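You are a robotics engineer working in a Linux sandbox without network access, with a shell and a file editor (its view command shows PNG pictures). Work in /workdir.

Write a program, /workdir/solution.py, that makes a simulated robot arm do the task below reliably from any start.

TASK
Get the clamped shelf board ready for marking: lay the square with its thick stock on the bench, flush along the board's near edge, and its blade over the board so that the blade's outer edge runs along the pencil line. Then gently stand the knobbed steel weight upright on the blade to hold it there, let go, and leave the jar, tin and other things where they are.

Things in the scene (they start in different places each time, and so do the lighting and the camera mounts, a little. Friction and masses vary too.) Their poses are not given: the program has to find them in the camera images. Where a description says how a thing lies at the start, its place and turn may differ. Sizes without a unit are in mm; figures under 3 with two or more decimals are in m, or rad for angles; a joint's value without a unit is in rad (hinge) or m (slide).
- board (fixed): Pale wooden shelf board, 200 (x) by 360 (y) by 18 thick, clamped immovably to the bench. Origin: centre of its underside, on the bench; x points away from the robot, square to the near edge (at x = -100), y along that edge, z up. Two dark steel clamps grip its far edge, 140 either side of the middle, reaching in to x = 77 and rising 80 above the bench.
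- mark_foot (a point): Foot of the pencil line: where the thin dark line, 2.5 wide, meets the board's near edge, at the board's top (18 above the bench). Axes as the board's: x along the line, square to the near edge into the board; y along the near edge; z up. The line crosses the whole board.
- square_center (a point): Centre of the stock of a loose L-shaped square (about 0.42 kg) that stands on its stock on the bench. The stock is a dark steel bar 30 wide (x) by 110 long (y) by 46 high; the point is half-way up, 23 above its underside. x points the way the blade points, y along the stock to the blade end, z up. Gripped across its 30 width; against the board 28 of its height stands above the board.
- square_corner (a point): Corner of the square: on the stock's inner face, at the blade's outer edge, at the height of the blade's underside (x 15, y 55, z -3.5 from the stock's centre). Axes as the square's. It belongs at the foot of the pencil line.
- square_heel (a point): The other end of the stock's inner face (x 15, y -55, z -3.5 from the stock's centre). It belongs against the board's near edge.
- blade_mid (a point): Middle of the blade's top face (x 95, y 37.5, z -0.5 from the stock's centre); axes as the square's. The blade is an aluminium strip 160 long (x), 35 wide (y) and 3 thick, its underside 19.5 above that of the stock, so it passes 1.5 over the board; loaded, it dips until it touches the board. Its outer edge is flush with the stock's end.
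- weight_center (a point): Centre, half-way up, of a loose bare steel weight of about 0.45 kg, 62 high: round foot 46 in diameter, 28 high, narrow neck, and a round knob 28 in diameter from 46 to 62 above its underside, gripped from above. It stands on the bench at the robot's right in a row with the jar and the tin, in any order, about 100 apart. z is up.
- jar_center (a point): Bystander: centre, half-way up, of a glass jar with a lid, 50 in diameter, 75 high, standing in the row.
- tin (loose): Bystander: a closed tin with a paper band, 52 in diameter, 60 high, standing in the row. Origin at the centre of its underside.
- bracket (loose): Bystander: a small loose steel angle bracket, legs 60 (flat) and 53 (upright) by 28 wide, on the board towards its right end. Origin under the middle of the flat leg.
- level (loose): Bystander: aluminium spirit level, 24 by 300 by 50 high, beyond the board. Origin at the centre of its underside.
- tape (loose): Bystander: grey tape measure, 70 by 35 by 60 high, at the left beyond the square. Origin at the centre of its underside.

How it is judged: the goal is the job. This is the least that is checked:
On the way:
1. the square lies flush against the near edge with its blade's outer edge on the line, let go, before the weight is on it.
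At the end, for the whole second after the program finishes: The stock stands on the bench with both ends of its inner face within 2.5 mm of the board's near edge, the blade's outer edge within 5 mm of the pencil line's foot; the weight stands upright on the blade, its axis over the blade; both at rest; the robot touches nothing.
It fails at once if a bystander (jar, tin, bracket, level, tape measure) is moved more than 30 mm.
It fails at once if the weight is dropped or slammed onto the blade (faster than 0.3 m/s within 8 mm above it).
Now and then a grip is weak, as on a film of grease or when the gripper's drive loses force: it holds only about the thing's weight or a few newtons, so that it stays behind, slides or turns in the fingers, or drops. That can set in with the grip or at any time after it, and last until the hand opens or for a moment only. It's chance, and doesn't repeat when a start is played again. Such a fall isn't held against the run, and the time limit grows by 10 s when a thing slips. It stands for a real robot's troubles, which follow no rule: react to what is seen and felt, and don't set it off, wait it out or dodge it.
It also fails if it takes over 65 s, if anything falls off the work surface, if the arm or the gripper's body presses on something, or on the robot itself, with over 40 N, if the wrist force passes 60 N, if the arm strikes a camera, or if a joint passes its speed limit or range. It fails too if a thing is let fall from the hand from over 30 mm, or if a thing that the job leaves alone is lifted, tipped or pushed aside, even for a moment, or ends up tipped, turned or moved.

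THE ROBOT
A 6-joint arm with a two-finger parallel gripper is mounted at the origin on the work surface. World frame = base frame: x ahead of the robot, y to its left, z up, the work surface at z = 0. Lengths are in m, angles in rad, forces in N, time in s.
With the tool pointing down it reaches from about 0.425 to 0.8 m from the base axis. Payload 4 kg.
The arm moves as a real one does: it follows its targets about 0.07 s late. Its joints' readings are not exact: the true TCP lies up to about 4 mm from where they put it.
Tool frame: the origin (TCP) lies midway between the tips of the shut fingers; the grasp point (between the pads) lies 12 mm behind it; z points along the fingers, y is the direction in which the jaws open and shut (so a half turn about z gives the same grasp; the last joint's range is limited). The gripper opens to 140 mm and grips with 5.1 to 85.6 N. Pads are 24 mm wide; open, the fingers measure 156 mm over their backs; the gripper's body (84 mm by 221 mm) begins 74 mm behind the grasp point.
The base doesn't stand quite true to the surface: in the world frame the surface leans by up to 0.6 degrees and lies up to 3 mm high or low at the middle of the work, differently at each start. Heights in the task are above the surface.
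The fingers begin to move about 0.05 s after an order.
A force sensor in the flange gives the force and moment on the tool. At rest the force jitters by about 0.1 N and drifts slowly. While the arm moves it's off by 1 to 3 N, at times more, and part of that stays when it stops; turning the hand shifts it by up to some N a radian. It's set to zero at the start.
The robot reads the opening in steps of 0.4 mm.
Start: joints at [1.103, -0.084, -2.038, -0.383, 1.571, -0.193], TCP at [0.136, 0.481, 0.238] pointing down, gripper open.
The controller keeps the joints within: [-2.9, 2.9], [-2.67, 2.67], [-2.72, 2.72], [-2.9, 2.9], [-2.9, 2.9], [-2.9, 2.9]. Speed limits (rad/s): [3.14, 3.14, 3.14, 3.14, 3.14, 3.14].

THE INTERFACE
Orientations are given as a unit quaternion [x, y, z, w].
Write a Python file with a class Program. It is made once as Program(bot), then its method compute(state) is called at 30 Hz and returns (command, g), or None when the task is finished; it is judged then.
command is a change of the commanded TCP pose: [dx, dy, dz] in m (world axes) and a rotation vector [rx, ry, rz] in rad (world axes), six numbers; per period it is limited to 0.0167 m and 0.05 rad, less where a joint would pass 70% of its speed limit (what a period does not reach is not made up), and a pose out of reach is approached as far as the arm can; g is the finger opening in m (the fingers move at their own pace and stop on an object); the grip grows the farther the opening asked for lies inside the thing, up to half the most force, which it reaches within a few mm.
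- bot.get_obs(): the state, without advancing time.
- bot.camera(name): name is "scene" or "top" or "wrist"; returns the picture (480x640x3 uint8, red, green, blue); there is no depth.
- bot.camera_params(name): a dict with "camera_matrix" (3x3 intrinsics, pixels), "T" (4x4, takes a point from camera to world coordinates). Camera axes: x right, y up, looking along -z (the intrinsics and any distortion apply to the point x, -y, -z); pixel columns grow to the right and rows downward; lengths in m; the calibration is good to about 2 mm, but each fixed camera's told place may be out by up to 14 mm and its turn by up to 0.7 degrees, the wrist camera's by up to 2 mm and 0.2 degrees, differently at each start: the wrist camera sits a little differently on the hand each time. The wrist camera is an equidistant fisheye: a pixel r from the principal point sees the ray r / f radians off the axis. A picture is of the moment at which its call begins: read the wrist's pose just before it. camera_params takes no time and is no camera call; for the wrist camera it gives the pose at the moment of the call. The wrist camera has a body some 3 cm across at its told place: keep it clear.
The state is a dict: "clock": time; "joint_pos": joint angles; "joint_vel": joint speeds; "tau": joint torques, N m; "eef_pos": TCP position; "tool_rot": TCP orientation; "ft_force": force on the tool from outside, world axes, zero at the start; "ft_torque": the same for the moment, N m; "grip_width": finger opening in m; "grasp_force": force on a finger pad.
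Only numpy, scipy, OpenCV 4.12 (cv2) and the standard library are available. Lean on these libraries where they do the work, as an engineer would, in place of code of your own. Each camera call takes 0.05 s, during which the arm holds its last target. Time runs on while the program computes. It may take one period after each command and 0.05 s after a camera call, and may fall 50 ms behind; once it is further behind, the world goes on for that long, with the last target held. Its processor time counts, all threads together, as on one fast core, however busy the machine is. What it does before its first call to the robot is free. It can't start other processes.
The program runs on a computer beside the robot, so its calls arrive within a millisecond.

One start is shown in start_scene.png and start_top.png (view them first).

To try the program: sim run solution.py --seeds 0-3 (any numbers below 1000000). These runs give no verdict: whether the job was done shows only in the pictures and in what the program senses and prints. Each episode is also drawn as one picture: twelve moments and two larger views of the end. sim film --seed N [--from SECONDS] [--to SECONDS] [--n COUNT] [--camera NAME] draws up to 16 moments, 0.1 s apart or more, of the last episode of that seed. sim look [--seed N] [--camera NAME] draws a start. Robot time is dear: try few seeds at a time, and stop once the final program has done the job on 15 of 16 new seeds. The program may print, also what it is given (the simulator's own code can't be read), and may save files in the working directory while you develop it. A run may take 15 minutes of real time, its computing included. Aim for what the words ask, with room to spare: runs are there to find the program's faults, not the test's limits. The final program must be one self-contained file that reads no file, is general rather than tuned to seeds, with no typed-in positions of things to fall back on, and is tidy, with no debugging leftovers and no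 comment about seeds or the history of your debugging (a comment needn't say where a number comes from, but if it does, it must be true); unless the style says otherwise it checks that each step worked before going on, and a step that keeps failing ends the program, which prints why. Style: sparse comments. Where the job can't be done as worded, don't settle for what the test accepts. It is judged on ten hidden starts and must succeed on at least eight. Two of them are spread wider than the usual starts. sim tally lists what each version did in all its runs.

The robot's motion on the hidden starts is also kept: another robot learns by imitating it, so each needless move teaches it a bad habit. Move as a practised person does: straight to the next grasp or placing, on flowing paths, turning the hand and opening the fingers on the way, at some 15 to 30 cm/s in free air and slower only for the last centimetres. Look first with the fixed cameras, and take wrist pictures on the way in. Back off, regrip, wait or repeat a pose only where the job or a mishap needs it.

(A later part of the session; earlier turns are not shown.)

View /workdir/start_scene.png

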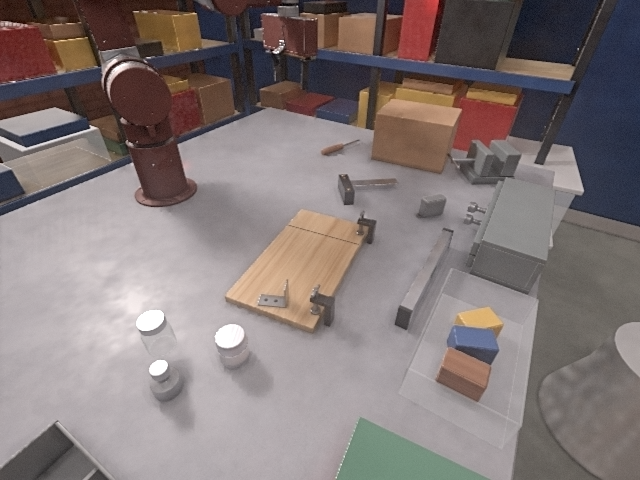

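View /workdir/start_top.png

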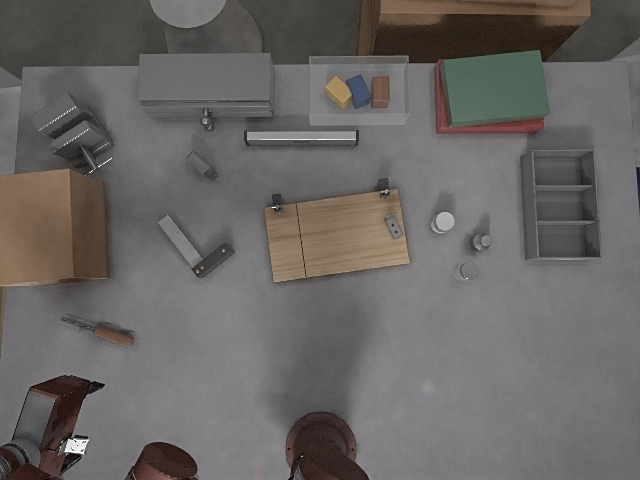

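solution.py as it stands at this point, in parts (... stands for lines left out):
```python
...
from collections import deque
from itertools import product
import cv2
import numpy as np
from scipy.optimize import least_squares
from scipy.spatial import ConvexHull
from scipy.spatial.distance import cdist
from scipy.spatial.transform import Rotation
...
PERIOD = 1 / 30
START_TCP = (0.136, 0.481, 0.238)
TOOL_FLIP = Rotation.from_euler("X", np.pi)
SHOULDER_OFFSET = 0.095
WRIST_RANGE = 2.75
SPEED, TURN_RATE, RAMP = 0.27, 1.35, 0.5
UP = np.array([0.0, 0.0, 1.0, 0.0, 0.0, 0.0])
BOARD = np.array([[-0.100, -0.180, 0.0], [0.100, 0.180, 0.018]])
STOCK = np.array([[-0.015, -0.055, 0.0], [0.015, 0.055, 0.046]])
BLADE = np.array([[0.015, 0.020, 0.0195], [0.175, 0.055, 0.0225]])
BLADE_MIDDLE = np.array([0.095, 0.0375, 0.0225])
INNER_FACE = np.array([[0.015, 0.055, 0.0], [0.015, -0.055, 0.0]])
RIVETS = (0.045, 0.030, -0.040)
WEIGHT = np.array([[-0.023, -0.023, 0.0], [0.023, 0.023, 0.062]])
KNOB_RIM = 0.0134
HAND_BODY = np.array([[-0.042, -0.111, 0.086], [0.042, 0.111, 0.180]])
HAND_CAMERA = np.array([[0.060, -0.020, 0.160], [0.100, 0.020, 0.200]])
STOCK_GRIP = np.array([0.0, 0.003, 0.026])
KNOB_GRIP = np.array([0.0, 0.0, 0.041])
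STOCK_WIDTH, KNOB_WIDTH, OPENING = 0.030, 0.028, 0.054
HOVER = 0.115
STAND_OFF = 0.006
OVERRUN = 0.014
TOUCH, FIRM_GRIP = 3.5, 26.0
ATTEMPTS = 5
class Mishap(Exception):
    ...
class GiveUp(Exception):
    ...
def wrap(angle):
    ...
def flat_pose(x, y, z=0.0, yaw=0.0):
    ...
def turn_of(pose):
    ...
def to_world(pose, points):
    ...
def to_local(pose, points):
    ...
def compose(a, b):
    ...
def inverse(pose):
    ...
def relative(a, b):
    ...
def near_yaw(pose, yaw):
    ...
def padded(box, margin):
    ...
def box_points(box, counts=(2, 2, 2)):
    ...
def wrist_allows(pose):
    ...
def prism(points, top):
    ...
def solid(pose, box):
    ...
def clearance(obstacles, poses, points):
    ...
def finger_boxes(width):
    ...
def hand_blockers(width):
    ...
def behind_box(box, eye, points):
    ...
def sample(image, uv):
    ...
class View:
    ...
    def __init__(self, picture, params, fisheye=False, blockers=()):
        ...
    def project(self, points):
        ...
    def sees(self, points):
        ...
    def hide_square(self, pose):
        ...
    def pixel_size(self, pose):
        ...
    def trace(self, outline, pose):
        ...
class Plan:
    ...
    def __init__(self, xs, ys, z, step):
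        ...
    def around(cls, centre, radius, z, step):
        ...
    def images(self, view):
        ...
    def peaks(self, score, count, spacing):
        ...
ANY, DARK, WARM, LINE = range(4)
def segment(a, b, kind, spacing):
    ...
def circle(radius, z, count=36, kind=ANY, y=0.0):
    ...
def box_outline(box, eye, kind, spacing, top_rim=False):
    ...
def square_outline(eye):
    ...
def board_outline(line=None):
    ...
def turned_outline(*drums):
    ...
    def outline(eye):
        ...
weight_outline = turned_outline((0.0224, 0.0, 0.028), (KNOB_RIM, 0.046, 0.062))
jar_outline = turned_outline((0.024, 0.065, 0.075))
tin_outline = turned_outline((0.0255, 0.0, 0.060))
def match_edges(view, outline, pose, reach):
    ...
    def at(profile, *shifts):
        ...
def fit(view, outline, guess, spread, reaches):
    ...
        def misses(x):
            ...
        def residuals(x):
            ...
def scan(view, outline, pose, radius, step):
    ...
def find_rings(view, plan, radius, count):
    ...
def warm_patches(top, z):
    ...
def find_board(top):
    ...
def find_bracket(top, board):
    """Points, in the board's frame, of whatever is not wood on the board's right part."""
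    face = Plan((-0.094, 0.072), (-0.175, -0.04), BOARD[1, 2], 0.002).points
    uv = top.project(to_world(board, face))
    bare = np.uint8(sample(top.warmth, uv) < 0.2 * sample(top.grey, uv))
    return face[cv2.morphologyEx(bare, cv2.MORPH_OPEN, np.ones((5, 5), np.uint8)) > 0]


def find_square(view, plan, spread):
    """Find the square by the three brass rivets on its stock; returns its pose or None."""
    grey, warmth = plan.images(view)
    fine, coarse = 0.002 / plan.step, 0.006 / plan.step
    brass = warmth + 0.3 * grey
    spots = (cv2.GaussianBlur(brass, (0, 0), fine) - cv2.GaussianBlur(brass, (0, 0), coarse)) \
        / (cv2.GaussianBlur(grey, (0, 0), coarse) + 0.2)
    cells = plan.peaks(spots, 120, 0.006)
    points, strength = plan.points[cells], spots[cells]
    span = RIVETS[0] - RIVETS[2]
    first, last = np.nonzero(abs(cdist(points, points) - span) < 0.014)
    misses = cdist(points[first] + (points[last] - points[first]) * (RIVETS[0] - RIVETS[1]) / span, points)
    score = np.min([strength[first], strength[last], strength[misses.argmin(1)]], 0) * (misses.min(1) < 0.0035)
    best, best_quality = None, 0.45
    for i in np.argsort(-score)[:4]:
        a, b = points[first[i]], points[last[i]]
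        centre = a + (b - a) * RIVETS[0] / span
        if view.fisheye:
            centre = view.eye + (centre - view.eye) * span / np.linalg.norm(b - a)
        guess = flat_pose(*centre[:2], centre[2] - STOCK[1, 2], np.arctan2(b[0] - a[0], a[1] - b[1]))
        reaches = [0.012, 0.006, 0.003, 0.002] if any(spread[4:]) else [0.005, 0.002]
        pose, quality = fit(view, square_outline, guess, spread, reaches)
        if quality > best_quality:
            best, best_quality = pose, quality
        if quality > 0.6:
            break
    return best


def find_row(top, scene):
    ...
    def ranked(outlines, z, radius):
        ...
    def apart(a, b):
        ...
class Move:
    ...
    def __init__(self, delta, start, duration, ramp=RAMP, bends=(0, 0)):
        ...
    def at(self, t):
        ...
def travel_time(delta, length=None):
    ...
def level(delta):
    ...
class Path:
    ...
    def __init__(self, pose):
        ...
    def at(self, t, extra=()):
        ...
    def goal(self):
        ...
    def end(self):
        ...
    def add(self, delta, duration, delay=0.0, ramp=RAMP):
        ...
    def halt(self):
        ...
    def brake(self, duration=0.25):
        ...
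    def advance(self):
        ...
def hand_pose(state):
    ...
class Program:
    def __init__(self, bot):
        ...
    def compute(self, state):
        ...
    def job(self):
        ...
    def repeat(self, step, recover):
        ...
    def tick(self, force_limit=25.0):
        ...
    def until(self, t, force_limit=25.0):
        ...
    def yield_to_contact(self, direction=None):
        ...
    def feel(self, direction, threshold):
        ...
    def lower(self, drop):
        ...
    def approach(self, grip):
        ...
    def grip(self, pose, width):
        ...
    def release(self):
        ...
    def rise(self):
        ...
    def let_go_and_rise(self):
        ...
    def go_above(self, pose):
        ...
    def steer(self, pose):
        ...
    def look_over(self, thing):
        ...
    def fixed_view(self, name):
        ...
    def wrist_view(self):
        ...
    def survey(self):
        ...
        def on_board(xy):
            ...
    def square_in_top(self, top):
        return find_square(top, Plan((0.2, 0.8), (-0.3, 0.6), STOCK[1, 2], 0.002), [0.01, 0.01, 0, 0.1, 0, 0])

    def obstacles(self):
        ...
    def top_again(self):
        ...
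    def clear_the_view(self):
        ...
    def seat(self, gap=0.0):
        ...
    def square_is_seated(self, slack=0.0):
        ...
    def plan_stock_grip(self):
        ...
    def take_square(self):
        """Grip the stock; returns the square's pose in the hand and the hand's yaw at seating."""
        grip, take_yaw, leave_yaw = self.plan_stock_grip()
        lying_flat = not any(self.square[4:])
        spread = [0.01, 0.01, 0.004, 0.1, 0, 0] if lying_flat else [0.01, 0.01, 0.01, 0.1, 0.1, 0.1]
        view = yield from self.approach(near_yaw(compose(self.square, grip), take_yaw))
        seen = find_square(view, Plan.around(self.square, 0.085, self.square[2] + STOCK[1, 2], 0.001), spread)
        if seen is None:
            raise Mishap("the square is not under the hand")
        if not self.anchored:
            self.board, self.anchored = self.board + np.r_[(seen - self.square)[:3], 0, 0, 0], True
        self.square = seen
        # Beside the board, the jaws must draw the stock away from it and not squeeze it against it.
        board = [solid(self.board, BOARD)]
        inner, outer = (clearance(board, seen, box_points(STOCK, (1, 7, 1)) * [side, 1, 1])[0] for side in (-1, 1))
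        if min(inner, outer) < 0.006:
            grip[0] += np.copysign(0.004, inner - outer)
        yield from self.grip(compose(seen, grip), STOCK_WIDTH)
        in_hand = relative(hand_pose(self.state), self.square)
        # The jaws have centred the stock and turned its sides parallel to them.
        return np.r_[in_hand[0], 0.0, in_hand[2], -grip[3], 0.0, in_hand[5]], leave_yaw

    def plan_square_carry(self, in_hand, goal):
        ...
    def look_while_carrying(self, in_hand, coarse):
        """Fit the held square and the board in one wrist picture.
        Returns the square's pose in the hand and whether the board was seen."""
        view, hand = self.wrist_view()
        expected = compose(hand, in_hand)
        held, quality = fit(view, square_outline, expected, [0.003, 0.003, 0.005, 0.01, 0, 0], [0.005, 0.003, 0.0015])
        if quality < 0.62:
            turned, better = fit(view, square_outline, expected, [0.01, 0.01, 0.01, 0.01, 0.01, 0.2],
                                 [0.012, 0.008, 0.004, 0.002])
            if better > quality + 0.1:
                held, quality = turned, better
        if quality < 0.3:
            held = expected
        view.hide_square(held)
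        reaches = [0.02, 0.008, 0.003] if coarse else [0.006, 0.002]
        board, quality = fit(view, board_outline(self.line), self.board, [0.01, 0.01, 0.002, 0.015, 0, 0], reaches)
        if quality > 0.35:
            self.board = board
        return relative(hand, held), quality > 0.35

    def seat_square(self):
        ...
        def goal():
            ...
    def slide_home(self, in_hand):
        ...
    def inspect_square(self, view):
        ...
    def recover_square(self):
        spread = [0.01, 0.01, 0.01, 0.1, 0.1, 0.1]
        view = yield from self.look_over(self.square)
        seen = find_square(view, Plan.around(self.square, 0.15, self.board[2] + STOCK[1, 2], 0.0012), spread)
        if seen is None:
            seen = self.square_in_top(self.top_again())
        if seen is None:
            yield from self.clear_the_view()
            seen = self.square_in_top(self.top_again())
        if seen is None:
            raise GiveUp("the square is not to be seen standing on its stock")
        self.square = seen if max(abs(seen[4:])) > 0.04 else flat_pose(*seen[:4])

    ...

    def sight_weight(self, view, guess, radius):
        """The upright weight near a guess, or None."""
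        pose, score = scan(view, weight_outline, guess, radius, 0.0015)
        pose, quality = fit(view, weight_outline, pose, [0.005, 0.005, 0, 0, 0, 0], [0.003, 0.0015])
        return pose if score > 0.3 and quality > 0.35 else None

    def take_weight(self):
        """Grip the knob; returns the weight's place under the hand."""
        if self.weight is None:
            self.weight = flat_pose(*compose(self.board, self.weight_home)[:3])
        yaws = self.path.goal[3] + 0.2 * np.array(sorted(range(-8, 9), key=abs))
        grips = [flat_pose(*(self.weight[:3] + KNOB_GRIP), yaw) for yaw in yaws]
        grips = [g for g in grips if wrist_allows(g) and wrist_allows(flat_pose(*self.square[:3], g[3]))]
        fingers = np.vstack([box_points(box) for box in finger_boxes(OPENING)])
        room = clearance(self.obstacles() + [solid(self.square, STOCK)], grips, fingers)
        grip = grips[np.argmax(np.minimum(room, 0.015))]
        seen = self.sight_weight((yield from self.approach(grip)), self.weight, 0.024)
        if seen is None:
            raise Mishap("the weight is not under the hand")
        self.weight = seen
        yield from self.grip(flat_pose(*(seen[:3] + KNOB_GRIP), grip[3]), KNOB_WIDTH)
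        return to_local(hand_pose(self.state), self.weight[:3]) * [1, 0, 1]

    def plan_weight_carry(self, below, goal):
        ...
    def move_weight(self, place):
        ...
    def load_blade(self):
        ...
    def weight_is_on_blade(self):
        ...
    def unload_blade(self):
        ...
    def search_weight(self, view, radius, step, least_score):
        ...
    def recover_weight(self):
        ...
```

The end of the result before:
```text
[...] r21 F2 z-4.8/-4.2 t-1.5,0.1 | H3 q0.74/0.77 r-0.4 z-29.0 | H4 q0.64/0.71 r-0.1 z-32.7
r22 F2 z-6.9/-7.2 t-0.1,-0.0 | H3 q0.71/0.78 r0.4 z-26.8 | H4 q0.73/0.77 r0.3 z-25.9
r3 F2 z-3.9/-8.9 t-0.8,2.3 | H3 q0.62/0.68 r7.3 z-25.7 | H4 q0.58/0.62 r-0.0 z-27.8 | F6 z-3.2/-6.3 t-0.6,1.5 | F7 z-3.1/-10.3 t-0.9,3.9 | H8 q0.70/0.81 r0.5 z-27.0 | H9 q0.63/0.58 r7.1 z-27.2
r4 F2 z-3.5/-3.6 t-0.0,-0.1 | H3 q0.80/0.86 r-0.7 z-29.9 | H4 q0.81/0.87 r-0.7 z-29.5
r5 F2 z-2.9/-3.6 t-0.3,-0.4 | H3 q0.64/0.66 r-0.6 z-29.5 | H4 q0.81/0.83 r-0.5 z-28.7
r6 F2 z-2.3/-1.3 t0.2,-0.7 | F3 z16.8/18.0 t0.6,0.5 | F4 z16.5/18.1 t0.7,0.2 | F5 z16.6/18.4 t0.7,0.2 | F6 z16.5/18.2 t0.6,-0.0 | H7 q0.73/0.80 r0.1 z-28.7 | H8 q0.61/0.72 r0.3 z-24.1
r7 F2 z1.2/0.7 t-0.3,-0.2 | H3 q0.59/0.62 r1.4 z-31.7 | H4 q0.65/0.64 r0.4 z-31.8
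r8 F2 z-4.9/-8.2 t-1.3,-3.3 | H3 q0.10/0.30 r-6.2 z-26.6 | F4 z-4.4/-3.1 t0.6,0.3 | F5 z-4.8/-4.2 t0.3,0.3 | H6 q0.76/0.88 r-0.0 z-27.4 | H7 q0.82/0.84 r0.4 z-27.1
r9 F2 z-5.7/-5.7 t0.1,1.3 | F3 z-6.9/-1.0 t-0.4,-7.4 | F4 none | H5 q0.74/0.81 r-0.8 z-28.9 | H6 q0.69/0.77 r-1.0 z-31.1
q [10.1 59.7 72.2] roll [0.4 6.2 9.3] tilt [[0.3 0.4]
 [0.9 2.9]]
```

```bash
cd /workdir; python3 - <<'E'
s=open('solution.py').read()
def rep(a,b,n=1):
    global s
    assert s.count(a)==n,(s.count(a),a)
    s=s.replace(a,b)
def between(a,b,new):
    global s
    i=s.index(a); j=s.index(b,i) if b else len(s); s=s[:i]+new+s[j:]
rep("if quality < 0.62:","if quality < 0.5:")
rep("if better > quality + 0.1:\n                held","if better > quality + 0.15:\n                held")
rep("def find_square(view, plan, spread):","def find_square(view, plan, may_tilt=False):")
between("        reaches = [0.012, 0.006, 0.003, 0.002] if any","        if quality > best_quality:",'''        pose, quality = fit(view, square_outline, guess, [0.01, 0.01, 0.005 * view.fisheye, 0.1, 0, 0], [0.005, 0.002])
        if may_tilt and quality < 0.6:
            tilted, better = fit(view, square_outline, guess, [0.01] * 3 + [0.1] * 3, [0.012, 0.006, 0.003, 0.002])
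            if better > quality + 0.1:
                pose, quality = tilted, better
''')
rep(", 0.002), [0.01, 0.01, 0, 0.1, 0, 0])",", 0.002))")
between("        lying_flat = not any","        view = yield from self.approach(near_yaw","")
rep("0.001), spread)","0.001), self.anchored)")
rep("        spread = [0.01, 0.01, 0.01, 0.1, 0.1, 0.1]\n","")
rep("0.0012), spread)","0.0012), True)")
rep("        self.square = seen if max(abs(seen[4:])) > 0.04 else flat_pose(*seen[:4])","        self.square = seen")
between("        pose, quality = fit(view, weight_outline","    def take_weight",'''        if score < 0.3:
            return None
        return fit(view, weight_outline, pose, [0.005, 0.005, 0, 0, 0, 0], [0.003, 0.0015])[0]

''')
open('solution.py','w').write(s)
E
python3 - <<'E'
import pickle,glob,numpy as np
print(np.sort([round(e[5],2) for f in glob.glob('/workdir/data/r*.pkl') for e in pickle.load(open(f,'rb'))[2] if e[0]=='scan' and e[2]=='w' and int(f[15:-4]) not in (8,10,12,13,14)]))
E
cat solution.py
```

```text
[0.03 0.05 0.1  0.15 0.18 0.21 0.23 0.26 0.41 0.42 0.45 0.45 0.46 0.46
 0.49 0.5  0.5  0.5  0.52 0.52 0.52 0.53 0.53 0.54 0.55 0.56 0.57 0.57
 0.58 0.59 0.59 0.6  0.6  0.61 0.61 0.61 0.62 0.63 0.63 0.63 0.64 0.64
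 0.65 0.65 0.66 0.69 0.69 0.7  0.71 0.73 0.75 0.79]
"""Seat the try square against the board on the pencil line, then stand the weight on its blade.

A pose is [x, y, z, yaw, pitch, roll]. Things have their origin on their underside. The hand's
pose is that of the TCP with z up the fingers, so a hand pointing down has no pitch or roll.
"""
from collections import deque
from itertools import product

import cv2
import numpy as np
from scipy.optimize import least_squares
from scipy.spatial import ConvexHull
from scipy.spatial.distance import cdist
from scipy.spatial.transform import Rotation

cv2.setNumThreads(1)

PERIOD = 1 / 30
START_TCP = (0.136, 0.481, 0.238)
TOOL_FLIP = Rotation.from_euler("X", np.pi)
SHOULDER_OFFSET = 0.095
WRIST_RANGE = 2.75
SPEED, TURN_RATE, RAMP = 0.27, 1.35, 0.5
UP = np.array([0.0, 0.0, 1.0, 0.0, 0.0, 0.0])

BOARD = np.array([[-0.100, -0.180, 0.0], [0.100, 0.180, 0.018]])
STOCK = np.array([[-0.015, -0.055, 0.0], [0.015, 0.055, 0.046]])
BLADE = np.array([[0.015, 0.020, 0.0195], [0.175, 0.055, 0.0225]])
BLADE_MIDDLE = np.array([0.095, 0.0375, 0.0225])
INNER_FACE = np.array([[0.015, 0.055, 0.0], [0.015, -0.055, 0.0]])
RIVETS = (0.045, 0.030, -0.040)
WEIGHT = np.array([[-0.023, -0.023, 0.0], [0.023, 0.023, 0.062]])
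KNOB_RIM = 0.0134
HAND_BODY = np.array([[-0.042, -0.111, 0.086], [0.042, 0.111, 0.180]])
HAND_CAMERA = np.array([[0.060, -0.020, 0.160], [0.100, 0.020, 0.200]])

STOCK_GRIP = np.array([0.0, 0.003, 0.026])
KNOB_GRIP = np.array([0.0, 0.0, 0.041])
STOCK_WIDTH, KNOB_WIDTH, OPENING = 0.030, 0.028, 0.054
HOVER = 0.115
STAND_OFF = 0.006
OVERRUN = 0.014
TOUCH, FIRM_GRIP = 3.5, 26.0
ATTEMPTS = 5


class Mishap(Exception):
    """A step went wrong and may be tried again."""


class GiveUp(Exception):
    """The job cannot be finished."""


# ---------------------------------------------------------------- geometry

def wrap(angle):
    return (angle + np.pi) % (2 * np.pi) - np.pi


def flat_pose(x, y, z=0.0, yaw=0.0):
    return np.array([x, y, z, yaw, 0.0, 0.0])


def turn_of(pose):
    return Rotation.from_euler("ZYX", pose[..., 3:])


def to_world(pose, points):
    return np.asarray(points) @ turn_of(pose).as_matrix().T + pose[:3]


def to_local(pose, points):
    return (np.asarray(points) - pose[:3]) @ turn_of(pose).as_matrix()


def compose(a, b):
    return np.r_[to_world(a, b[:3]), (turn_of(a) * turn_of(b)).as_euler("ZYX")]


def inverse(pose):
    return np.r_[to_local(pose, np.zeros(3)), turn_of(pose).inv().as_euler("ZYX")]


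def relative(a, b):
    return compose(inverse(a), b)


def near_yaw(pose, yaw):
    return np.r_[pose[:3], yaw + wrap(pose[3] - yaw), pose[4:]]


def padded(box, margin):
    return box + [[-margin], [margin]]


def box_points(box, counts=(2, 2, 2)):
    return np.array(list(product(*(np.linspace(*box[:, i], n) for i, n in enumerate(counts)))))


def wrist_allows(pose):
    base = np.arctan2(pose[1], pose[0]) - np.arcsin(SHOULDER_OFFSET / np.hypot(*pose[:2]))
    return abs(base - pose[3]) < WRIST_RANGE


def prism(points, top):
    """An obstacle: the planes of the upright convex prism around some points."""
    sides = ConvexHull(np.asarray(points)[:, :2]).equations
    return np.vstack([np.insert(sides, 2, 0.0, axis=1), [0, 0, 1, -top]])


def solid(pose, box):
    return prism(to_world(pose, box_points(box)), pose[2] + box[1, 2])


def clearance(obstacles, poses, points):
    """Least distance to the obstacles of the points carried by each pose."""
    poses = np.atleast_2d(poses)
    world = points @ turn_of(poses).as_matrix().transpose(0, 2, 1) + poses[:, None, :3]
    gaps = [(world @ o[:, :3].T + o[:, 3]).max(2).min(1) for o in obstacles]
    return np.min([np.ones(len(poses)), *gaps], axis=0)


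def finger_boxes(width):
    pad = np.array([[-0.013, width / 2, -0.001], [0.013, width / 2 + 0.012, 0.035]])
    root = np.array([[-0.013, width / 2, 0.035], [0.013, width / 2 + 0.026, 0.086]])
    return [np.sort(box * [1, side, 1], axis=0) for box in (pad, root) for side in (1, -1)]


def hand_blockers(width):
    """What of the hand stands in the wrist camera's view: housing, carriages and fingers."""
    housing = np.array([[-0.3, -0.3, 0.07], [0.004, 0.3, 0.075]])
    carriage = np.array([[-0.3, width / 2, 0.07], [0.011, width / 2 + 0.08, 0.075]])
    return [housing, carriage, np.sort(carriage * [1, -1, 1], axis=0), *finger_boxes(width)]


def behind_box(box, eye, points):
    """Which points the box hides from the eye, all in the box's frame."""
    ray = points - eye
    ray[ray == 0] = 1e-9
    a, b = (box[0] - eye) / ray, (box[1] - eye) / ray
    enter, leave = np.minimum(a, b).max(1), np.maximum(a, b).min(1)
    return (enter < leave) & (enter < 1) & (leave > 0)


# ---------------------------------------------------------------- pictures

def sample(image, uv):
    uv = uv.astype(np.float32)
    return cv2.remap(image, uv[..., 0], uv[..., 1], cv2.INTER_LINEAR, borderMode=cv2.BORDER_REPLICATE)


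class View:
    """A calibrated picture, as brightness and warmth (red minus blue). Blockers hide parts of it."""

    def __init__(self, picture, params, fisheye=False, blockers=()):
        rgb = cv2.GaussianBlur(picture.astype(np.float32), (0, 0), 0.7)
        rgb /= np.median(rgb[:360:8, ::8, 1]) + 5
        self.grey = cv2.cvtColor(rgb, cv2.COLOR_RGB2GRAY)
        self.warmth = rgb[..., 0] - rgb[..., 2]
        self.gradient = cv2.merge([cv2.Sobel(self.grey, -1, *d, scale=0.125) for d in ((1, 0), (0, 1))])
        self.K, T = np.array(params["camera_matrix"]), np.array(params["T"])
        self.axes, self.eye = T[:3, :3] * [1, -1, -1], T[:3, 3]
        self.fisheye = fisheye
        self.blockers = list(blockers)

    def project(self, points):
        p = (points - self.eye) @ self.axes
        if self.fisheye:
            r = np.hypot(p[..., 0], p[..., 1]) + 1e-12
            scale = np.arctan2(r, p[..., 2]) / r
        else:
            scale = 1 / p[..., 2]
        return p[..., :2] * (scale * self.K[0, 0])[..., None] + self.K[:2, 2]

    def sees(self, points):
        uv = self.project(points)
        seen = np.all((uv > 6) & (uv < [634, 474]), axis=1)
        for pose, boxes in self.blockers:
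            eye, local = to_local(pose, self.eye), to_local(pose, points)
            for box in boxes:
                seen &= ~behind_box(box, eye, local)
        return seen

    def hide_square(self, pose):
        self.blockers.append((pose, [padded(STOCK, 0.002), padded(BLADE, 0.002)]))

    def pixel_size(self, pose):
        return np.linalg.norm(pose[:3] - self.eye) / self.K[0, 0]

    def trace(self, outline, pose):
        """The visible rows of an outline, with their pixels and their normals in the picture."""
        rows = outline(to_local(pose, self.eye))
        rows = rows[self.sees(to_world(pose, rows[:, :3]))]
        uv = self.project(to_world(pose, rows[:, :3]))
        along = self.project(to_world(pose, rows[:, :3] + 1e-4 * rows[:, 3:6])) - uv
        return rows, uv, along[:, ::-1] * [-1, 1] / np.linalg.norm(along, axis=1)[:, None]


class Plan:
    """A level grid (rows along x, columns along y) onto which pictures are rectified."""

    def __init__(self, xs, ys, z, step):
        self.step = step
        x, y = np.meshgrid(np.arange(*xs, step), np.arange(*ys, step), indexing="ij")
        self.points = np.dstack([x, y, np.full_like(x, z)])

    @classmethod
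    def around(cls, centre, radius, z, step):
        return cls((centre[0] - radius, centre[0] + radius), (centre[1] - radius, centre[1] + radius), z, step)

    def images(self, view):
        uv = view.project(self.points)
        return sample(view.grey, uv), sample(view.warmth, uv)

    def peaks(self, score, count, spacing):
        size = int(spacing / self.step) * 2 + 1
        rows, cols = np.nonzero(score == cv2.dilate(score, np.ones((size, size), np.uint8)))
        order = np.argsort(-score[rows, cols])[:count]
        return rows[order], cols[order]


# ---------------------------------------------------------------- outlines
# An outline maps an eye point to rows of: point (3), tangent (3), kind of edge.
# Seen from the eye, the thing lies to the left of the tangent.

ANY, DARK, WARM, LINE = range(4)


def segment(a, b, kind, spacing):
    a, b = np.asarray(a, float), np.asarray(b, float)
    length = np.linalg.norm(b - a)
    n = max(int(length / spacing), int(min(length / 0.002, 14)), 2)
    points = a + np.outer((np.arange(n) + 0.5) / n, b - a)
    return np.c_[points, np.tile((b - a) / length, (n, 1)), np.full(n, kind)]


def circle(radius, z, count=36, kind=ANY, y=0.0):
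    a = np.arange(count) * 2 * np.pi / count
    c, s, zero = np.cos(a), np.sin(a), np.zeros(count)
    return np.c_[radius * c, radius * s + y, zero + z, -s, c, zero, zero + kind]


def box_outline(box, eye, kind, spacing, top_rim=False):
    """The level edges of a box's silhouette, and if asked the rest of its top face's rim."""
    parts = []
    for across, side in product((0, 1), (0, 1)):
        ends = box.copy()
        ends[:, across] = box[side, across]
        if across == side:
            ends = ends[::-1]
        facing = (eye[across] > box[1, across]) if side else (eye[across] < box[0, across])
        ends[:, 2] = box[0 if facing else 1, 2]
        parts.append(segment(*ends, kind, spacing))
        if facing and top_rim:
            ends[:, 2] = box[1, 2]
            parts.append(segment(*ends, ANY, spacing))
    return np.vstack(parts)


def square_outline(eye):
    stock, blade = box_outline(STOCK, eye, DARK, 0.004, True), box_outline(BLADE, eye, ANY, 0.005)
    return np.vstack([stock[~behind_box(padded(BLADE, 0.001), eye, stock[:, :3])],
                      blade[~behind_box(padded(STOCK, 0.002), eye, blade[:, :3])],
                      *(circle(0.004, 0.046, 12, WARM, y) for y in RIVETS)])


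def board_outline(line=None):
    pencil = [] if line is None else [segment([-0.097, line, 0.018], [0.097, line, 0.018], LINE, 0.004)]
    return lambda eye: np.vstack([box_outline(BOARD, eye, WARM, 0.006), *pencil])


def turned_outline(*drums):
    """Outline of a stack of cylinders, each (radius, bottom, top)."""
    def outline(eye):
        parts = []
        for radius, bottom, top in drums:
            foot = circle(radius, bottom)
            parts += [circle(radius, top), foot[foot[:, :2] @ eye[:2] > radius ** 2]]
            if np.hypot(*eye[:2]) > 3 * radius:
                for side in (-1, 1):
                    a = np.arctan2(eye[1], eye[0]) + side * np.arccos(radius / np.hypot(*eye[:2]))
                    x, y = radius * np.cos(a), radius * np.sin(a)
                    parts.append(segment([x, y, bottom], [x, y, top], ANY, 0.006))
        rows = np.vstack(parts)
        for radius, bottom, top in drums:
            for z in (bottom, (bottom + top) / 2, top):
                p = rows[:, :3]
                crossing = p + (eye - p) * (z - p[:, 2:]) / (eye[2] - p[:, 2:])
                rows = rows[(p[:, 2] >= bottom) | (np.hypot(*crossing[:, :2].T) > radius + 0.001)]
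        return rows
    return outline


# The weight's rims show a little inside their nominal radii.
weight_outline = turned_outline((0.0224, 0.0, 0.028), (KNOB_RIM, 0.046, 0.062))
jar_outline = turned_outline((0.024, 0.065, 0.075))
tin_outline = turned_outline((0.0255, 0.0, 0.060))


# ---------------------------------------------------------------- finding and fitting

def match_edges(view, outline, pose, reach):
    """For each visible outline point, the best edge within reach across it and the trust in it."""
    rows, uv, normal = view.trace(outline, pose)
    if len(rows) < 12:
        return None
    pixels = int(max(reach / view.pixel_size(pose), 2.5) + 1)
    half = int(np.clip(round(0.0025 / view.pixel_size(pose)), 2, 7))
    grid = uv[:, None] + np.arange(-pixels - half, pixels + half + 1)[:, None] * normal[:, None]
    along = (normal[:, ::-1] * [1, -1])[:, None]
    grey, warmth = (sum(sample(c, grid + k * along) for k in (-1, 0, 1)) / 3 for c in (view.grey, view.warmth))

    def at(profile, *shifts):
        return np.mean([profile[:, half + s:profile.shape[1] - half + s] for s in shifts], axis=0)

    step = at(grey, 1) - at(grey, -1)
    ridge = np.minimum(at(grey, half, half - 1), at(grey, -half, 1 - half)) - at(grey, -1, 0, 1)
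    strength = np.choose(rows[:, 6:].astype(int), [abs(step), step, at(warmth, -1) - at(warmth, 1), ridge])
    offsets = np.arange(-pixels, pixels + 1)
    best = np.argmax((strength * np.exp(-0.7 * (offsets / pixels) ** 2))[:, 1:-1], axis=1) + 1
    a, b, c = (strength[np.arange(len(best)), best + k] for k in (-1, 0, 1))
    shift = offsets[best] + np.clip(0.5 * (a - c) / np.minimum(a - 2 * b + c, -1e-6), -0.5, 0.5)
    trust = np.clip((b - 0.015) / 0.05, 0, 1) * (b >= np.maximum(a, c))
    return rows, uv + shift[:, None] * normal, normal, trust


def fit(view, outline, guess, spread, reaches):
    """Fit a pose to the edges. Spread is the guess's uncertainty; a zero holds that coordinate.
    Returns the pose and the share of the visible outline that lies on an edge."""
    spread = np.array(spread, float)
    basis = np.diag(spread)[spread > 0]
    # Bevels and blur shift each kind of edge by some tenths of a pixel; those shifts are fitted too.
    x, n = np.zeros(len(basis) + 3), len(basis)
    for reach in reaches:
        match = match_edges(view, outline, guess + x[:n] @ basis, reach)
        if match is None:
            return guess, 0.0
        rows, uv, normal, trust = match
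        kinds = 0.4 * (rows[:, 6:] == [ANY, DARK, WARM])
        slack = max(0.25 * reach / view.pixel_size(guess), 0.7)

        def misses(x):
            pixels = view.project(to_world(guess + x[:n] @ basis, rows[:, :3]))
            return ((pixels - uv) * normal).sum(1) + kinds @ x[n:]

        def residuals(x):
            e = misses(x) / slack
            return np.r_[np.sqrt(100 / len(e)) * trust * np.sign(e) * np.sqrt(np.log1p(e * e)), x]

        x = least_squares(residuals, x, method="lm", xtol=1e-2, ftol=1e-3, max_nfev=80).x
    tolerance = max(0.001 / view.pixel_size(guess), 1.0)
    return guess + x[:n] @ basis, float(np.mean(trust * (abs(misses(x)) < tolerance)))


def scan(view, outline, pose, radius, step):
    """Slide an outline over the bench around a pose; returns the best pose and its score."""
    rows, _, normal = view.trace(outline, pose)
    if len(rows) < 0.6 * len(outline(to_local(pose, view.eye))):
        return pose, 0.0
    shifts = Plan.around((0, 0), radius, 0.0, step).points.reshape(-1, 3)
    g = sample(view.gradient, view.project(to_world(pose, rows[:, :3]) + shifts[:, None]))
    across, energy = (g * normal).sum(2) ** 2, (g * g).sum(2)
    score = np.mean((2 * across - energy) / (energy + 0.015 ** 2), axis=1)
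    return pose + np.r_[shifts[score.argmax()], 0, 0, 0], float(score.max())
< truncated lines 370-805 >
...n all(-0.0019 - slack < p[0] < 0.003 and abs(p[2]) < 0.006 for p in (corner, heel)) \
            and abs(corner[1]) < 0.0033 + 2 * slack

    def plan_stock_grip(self):
        """The hand's pose on the stock, in the square's frame, and its yaws at taking and at seating."""
        here, options = self.path.goal, []
        for side, laps in product((1, -1), (-1, 0, 1)):
            take = compose(self.square, flat_pose(*STOCK_GRIP, side * np.pi / 2))
            take[3] += 2 * np.pi * laps
            leave = flat_pose(*self.seat()[:3], self.board[3] + side * np.pi / 2)
            if wrist_allows(take):
                # With the camera at the blade's end, the blade and the line are seen best.
                cost = travel_time(level(take - here)) + travel_time(level(leave - take)) - 0.3 * side
                options.append((cost, side, take[3], leave[3]))
        _, side, take_yaw, leave_yaw = min(options)
        hull = np.vstack([box_points(HAND_BODY, (4, 9, 3)), box_points(HAND_CAMERA)])
        leans = sorted(product((0, 0.15, -0.15, 0.3, -0.3, 0.45, -0.45), (0, 0.07, -0.07, 0.14, -0.14)),
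                       key=lambda lean: abs(lean[0]) + 7 * abs(lean[1]))
        grips = [np.r_[STOCK_GRIP + [0, 0, 0.006 * abs(p)], side * np.pi / 2, p, r] for p, r in leans]
        room = clearance(self.obstacles(), [compose(self.square, g) for g in grips], hull)
        return grips[np.argmax(np.minimum(room, 0.008))], take_yaw, leave_yaw

    def take_square(self):
        """Grip the stock; returns the square's pose in the hand and the hand's yaw at seating."""
        grip, take_yaw, leave_yaw = self.plan_stock_grip()
        view = yield from self.approach(near_yaw(compose(self.square, grip), take_yaw))
        seen = find_square(view, Plan.around(self.square, 0.085, self.square[2] + STOCK[1, 2], 0.001), self.anchored)
        if seen is None:
            raise Mishap("the square is not under the hand")
        if not self.anchored:
            self.board, self.anchored = self.board + np.r_[(seen - self.square)[:3], 0, 0, 0], True
        self.square = seen
        # Beside the board, the jaws must draw the stock away from it and not squeeze it against it.
        board = [solid(self.board, BOARD)]
        inner, outer = (clearance(board, seen, box_points(STOCK, (1, 7, 1)) * [side, 1, 1])[0] for side in (-1, 1))
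        if min(inner, outer) < 0.006:
            grip[0] += np.copysign(0.004, inner - outer)
        yield from self.grip(compose(seen, grip), STOCK_WIDTH)
        in_hand = relative(hand_pose(self.state), self.square)
        # The jaws have centred the stock and turned its sides parallel to them.
        return np.r_[in_hand[0], 0.0, in_hand[2], -grip[3], 0.0, in_hand[5]], leave_yaw

    def plan_square_carry(self, in_hand, goal):
        """Lift, swing and travel, as low and as early as keeps square and hand clear."""
        here, now, obstacles = self.path.goal, self.path.t, self.obstacles()
        load = np.vstack([box_points(STOCK, (2, 4, 1)), box_points(BLADE, (8, 2, 1))])
        points = np.vstack([to_world(in_hand, load), box_points(HAND_BODY, (3, 7, 1))])
        shift, turn = (goal - here) * [1, 1, 0, 0, 0, 0], (goal - here) * [0, 0, 0, 1, 1, 1]
        options = []
        for turn_delay, height in product((0.0, 0.4, 0.8), (0.055, 0.08)):
            if abs(turn[3]) + np.linalg.norm(shift) / 0.2 < 0.5:
                height -= 0.025
            duration = max(travel_time(shift), travel_time(turn) + turn_delay)
            start = now + 0.35
            moves = [Move((goal[2] + height - here[2]) * UP, now, 0.4 + 5 * height), Move(shift, start, duration),
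                     Move(turn, start + turn_delay, max(travel_time(turn), duration - turn_delay - 0.3))]
            room = clearance(obstacles, self.path.at(np.linspace(now, start + duration, 40), moves), points)
            options.append((room.min() if room.min() < min(0.012, room[0] - 0.001) else 1.0, moves))
            if options[-1][0] == 1.0:
                break
        return max(options, key=lambda option: option[0])[1]

    def look_while_carrying(self, in_hand, coarse):
        """Fit the held square and the board in one wrist picture.
        Returns the square's pose in the hand and whether the board was seen."""
        view, hand = self.wrist_view()
        expected = compose(hand, in_hand)
        held, quality = fit(view, square_outline, expected, [0.003, 0.003, 0.005, 0.01, 0, 0], [0.005, 0.003, 0.0015])
        if quality < 0.5:
            turned, better = fit(view, square_outline, expected, [0.01, 0.01, 0.01, 0.01, 0.01, 0.2],
                                 [0.012, 0.008, 0.004, 0.002])
            if better > quality + 0.15:
                held, quality = turned, better
        if quality < 0.3:
            held = expected
        view.hide_square(held)
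        reaches = [0.02, 0.008, 0.003] if coarse else [0.006, 0.002]
        board, quality = fit(view, board_outline(self.line), self.board, [0.01, 0.01, 0.002, 0.015, 0, 0], reaches)
        if quality > 0.35:
            self.board = board
        return relative(hand, held), quality > 0.35

    def seat_square(self):
        in_hand, yaw = yield from self.take_square()

        def goal():
            return near_yaw(compose(self.seat(STAND_OFF), inverse(in_hand)), yaw)

        moves = self.plan_square_carry(in_hand, goal())
        self.path.moves += moves
        arrival = max(m.end for m in moves)
        try:
            # The line shows ahead of the blade some 9 cm out, and again beside it on the way down.
            yield from self.until(arrival - 0.52)
            in_hand, sighted = self.look_while_carrying(in_hand, coarse=True)
            self.steer(goal() + (self.path.goal[2] - goal()[2]) * UP)
            yield from self.until(arrival - 0.42)
            self.lower(self.path.goal[2] - goal()[2])
            yield from self.until(arrival + 0.02)
            in_hand, sighted_again = self.look_while_carrying(in_hand, coarse=not sighted)
            if not (sighted or sighted_again):
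                raise Mishap("the board is not under the hand")
            self.steer(goal() - OVERRUN * UP)
            if not (yield from self.feel(-UP[:3], TOUCH)):
                raise Mishap("the square did not touch the bench")
            yield from self.slide_home(in_hand)
        finally:
            self.square = compose(hand_pose(self.state), in_hand)
        yield from self.release()
        rise = self.rise()
        yield from self.until(rise.start + 0.42)
        view, _ = self.wrist_view()
        if not self.inspect_square(view):
            raise Mishap("the square is not where it was put")
        if not self.square_is_seated():
            raise Mishap("the square is not flush on the line")

    def slide_home(self, in_hand):
        """With the stock on the bench, slide it up to the board's edge."""
        # The touch tells the corner's true height, and with it its place on the camera's line of sight.
        corner = to_world(compose(hand_pose(self.state), in_hand), INNER_FACE[0])
        sight = corner - np.array(self.bot.camera_params("wrist")["T"])[:3, 3]
        corner += sight * np.clip(self.board[2] - corner[2], -0.004, 0.004) / sight[2]
        inward, along, _ = turn_of(self.board).as_matrix().T
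        self.path.add(np.r_[along, 0, 0, 0] * (self.line - to_local(self.board, corner)[1]), 0.35)
        self.path.add(np.r_[inward, 0, 0, 0] * (STAND_OFF + 0.007), 1.0, ramp=0.15)
        yield from self.feel(inward, 7.0)

    def inspect_square(self, view):
        """Fit the board and the square in the same picture, so that calibration errors cancel.
        Returns whether the square stands on the bench about where it was last known."""
        guess = flat_pose(*self.square[:2], self.board[2], self.square[3])
        others = list(view.blockers)
        view.hide_square(guess)
        board, quality = fit(view, board_outline(self.line), self.board, [0.004, 0.004, 0.002, 0.01, 0, 0], [0.005, 0.002])
        if quality > 0.5:
            self.board = board
        guess[2] = self.board[2]
        view.blockers = others + [(self.board, [padded(BOARD, -0.002)])]
        square, quality = fit(view, square_outline, guess, [0.005, 0.005, 0, 0.03, 0, 0], [0.006, 0.003, 0.0015])
        if quality > 0.4:
            self.square = square
        return quality > 0.4

    def recover_square(self):
        view = yield from self.look_over(self.square)
        seen = find_square(view, Plan.around(self.square, 0.15, self.board[2] + STOCK[1, 2], 0.0012), True)
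        if seen is None:
            seen = self.square_in_top(self.top_again())
        if seen is None:
            yield from self.clear_the_view()
            seen = self.square_in_top(self.top_again())
        if seen is None:
            raise GiveUp("the square is not to be seen standing on its stock")
        self.square = seen

    # ------------------------------------------------------------ the weight

    def sight_weight(self, view, guess, radius):
        """The upright weight near a guess, or None."""
        pose, score = scan(view, weight_outline, guess, radius, 0.0015)
        if score < 0.3:
            return None
        return fit(view, weight_outline, pose, [0.005, 0.005, 0, 0, 0, 0], [0.003, 0.0015])[0]

    def take_weight(self):
        """Grip the knob; returns the weight's place under the hand."""
        if self.weight is None:
            self.weight = flat_pose(*compose(self.board, self.weight_home)[:3])
        yaws = self.path.goal[3] + 0.2 * np.array(sorted(range(-8, 9), key=abs))
        grips = [flat_pose(*(self.weight[:3] + KNOB_GRIP), yaw) for yaw in yaws]
        grips = [g for g in grips if wrist_allows(g) and wrist_allows(flat_pose(*self.square[:3], g[3]))]
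        fingers = np.vstack([box_points(box) for box in finger_boxes(OPENING)])
        room = clearance(self.obstacles() + [solid(self.square, STOCK)], grips, fingers)
        grip = grips[np.argmax(np.minimum(room, 0.015))]
        seen = self.sight_weight((yield from self.approach(grip)), self.weight, 0.024)
        if seen is None:
            raise Mishap("the weight is not under the hand")
        self.weight = seen
        yield from self.grip(flat_pose(*(seen[:3] + KNOB_GRIP), grip[3]), KNOB_WIDTH)
        return to_local(hand_pose(self.state), self.weight[:3]) * [1, 0, 1]

    def plan_weight_carry(self, below, goal):
        """Low and round the other things if the detour is short, else over them."""
        here, now = self.path.goal, self.path.t
        obstacles = self.obstacles() + [solid(self.square, STOCK)]
        points = np.vstack([circle(WEIGHT[1, 0], 0, 12)[:, :3] + below, *(box_points(b) for b in finger_boxes(KNOB_WIDTH)[:2])])
        shift = level(goal - here)
        routes = []
        for bends in product(np.linspace(-0.2, 0.2, 11), repeat=2):
            track = Move(shift, 0, 1, 1e-3, bends).at(np.linspace(0, 1, 16))[:, :2]
            length = np.linalg.norm(np.diff(track, axis=0), axis=1).sum()
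            reach = np.linalg.norm(track + here[:2], axis=1)
            if reach.min() >= min(0.41, reach[0]) and reach.max() <= max(0.72, reach[0]):
                routes += [(length + cost, length, bends, height) for cost, height in ((0, 0.047), (0.03, 0.064))]
        routes.append((np.linalg.norm(shift) + 0.085, np.linalg.norm(shift), (0, 0), 0.1))
        for _, length, bends, height in sorted(routes):
            lift = (self.board[2] + height - below[2] - here[2]) * UP
            moves = [Move(lift, now, 0.4 + 4 * height), Move(shift, now + 0.1 + 4.5 * height, travel_time(shift, length), RAMP, bends)]
            if height == 0.1:
                break
            room = clearance(obstacles, self.path.at(np.linspace(now, moves[1].end, 40), moves), points)
            if room.min() > min(0.016, room[0] - 0.002, room[-1] - 0.002):
                break
        return moves

    def move_weight(self, place):
        below = yield from self.take_weight()
        here = self.path.goal
        goal = flat_pose(*(place - to_world(flat_pose(0, 0, 0, here[3]), below)), here[3])
        moves = self.plan_weight_carry(below, goal)
        self.path.moves += moves
        try:
            drop = self.path.goal[2] - goal[2]
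            yield from self.until(moves[1].end - 0.25 - 2.5 * drop)
            self.lower(drop)
            yield from self.until(moves[1].end - 0.1)
            if not (yield from self.feel(-UP[:3], TOUCH)):
                raise Mishap("the weight did not touch down")
        finally:
            self.weight = flat_pose(*to_world(hand_pose(self.state), below))
        self.weight[2] = place[2]
        yield from self.release()

    def load_blade(self):
        if self.weight is None or not self.weight_is_on_blade():
            yield from self.move_weight(to_world(self.square, BLADE_MIDDLE))
            yield from self.until(self.rise().end - 0.1)
        view, _ = self.wrist_view()
        seen = self.sight_weight(view, self.weight, 0.015)
        if seen is None:
            raise Mishap("the weight does not stand where it was put")
        self.weight = seen
        view.blockers.append((seen, [WEIGHT]))
        if not self.inspect_square(view):
            yield from self.recover_square()
        if self.square_is_seated(slack=0.0005) and not self.weight_is_on_blade():
            raise Mishap("the weight is not squarely on the blade")

    def weight_is_on_blade(self):
        return all(abs(to_local(self.square, self.weight[:3]) - BLADE_MIDDLE) < [0.05, 0.009, 0.006])

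    def unload_blade(self):
        yield from self.move_weight(compose(self.board, self.weight_home)[:3])
        self.rise()

    def search_weight(self, view, radius, step, least_score):
        """The upright weight on the bench or the board around its last place, or None."""
        others = self.obstacles() + [solid(self.square, STOCK)]
        best = None
        for height in (0.0, BOARD[1, 2]):
            z = self.board[2] + height
            for centre in find_rings(view, Plan.around(self.weight, radius, z + WEIGHT[1, 2], step), KNOB_RIM, 8):
                pose, score = scan(view, weight_outline, flat_pose(*centre[:2], z), 0.006, 0.001)
                on_board = all(abs(to_local(self.board, pose[:3])[:2]) < BOARD[1, :2])
                if score > least_score and on_board == (height > 0) and clearance(others, pose, np.zeros((1, 3)))[0] > 0:
                    best, least_score = pose, score
        return best

    def recover_weight(self):
        seen = self.search_weight((yield from self.look_over(self.weight)), 0.14, 0.001, 0.42)
        if seen is None:
            yield from self.clear_the_view()
            seen = self.search_weight(self.top_again(), 0.22, 0.002, 0.5)
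        if seen is None:
            raise GiveUp("the weight is not to be seen upright; it may have toppled")
        self.weight = seen
```

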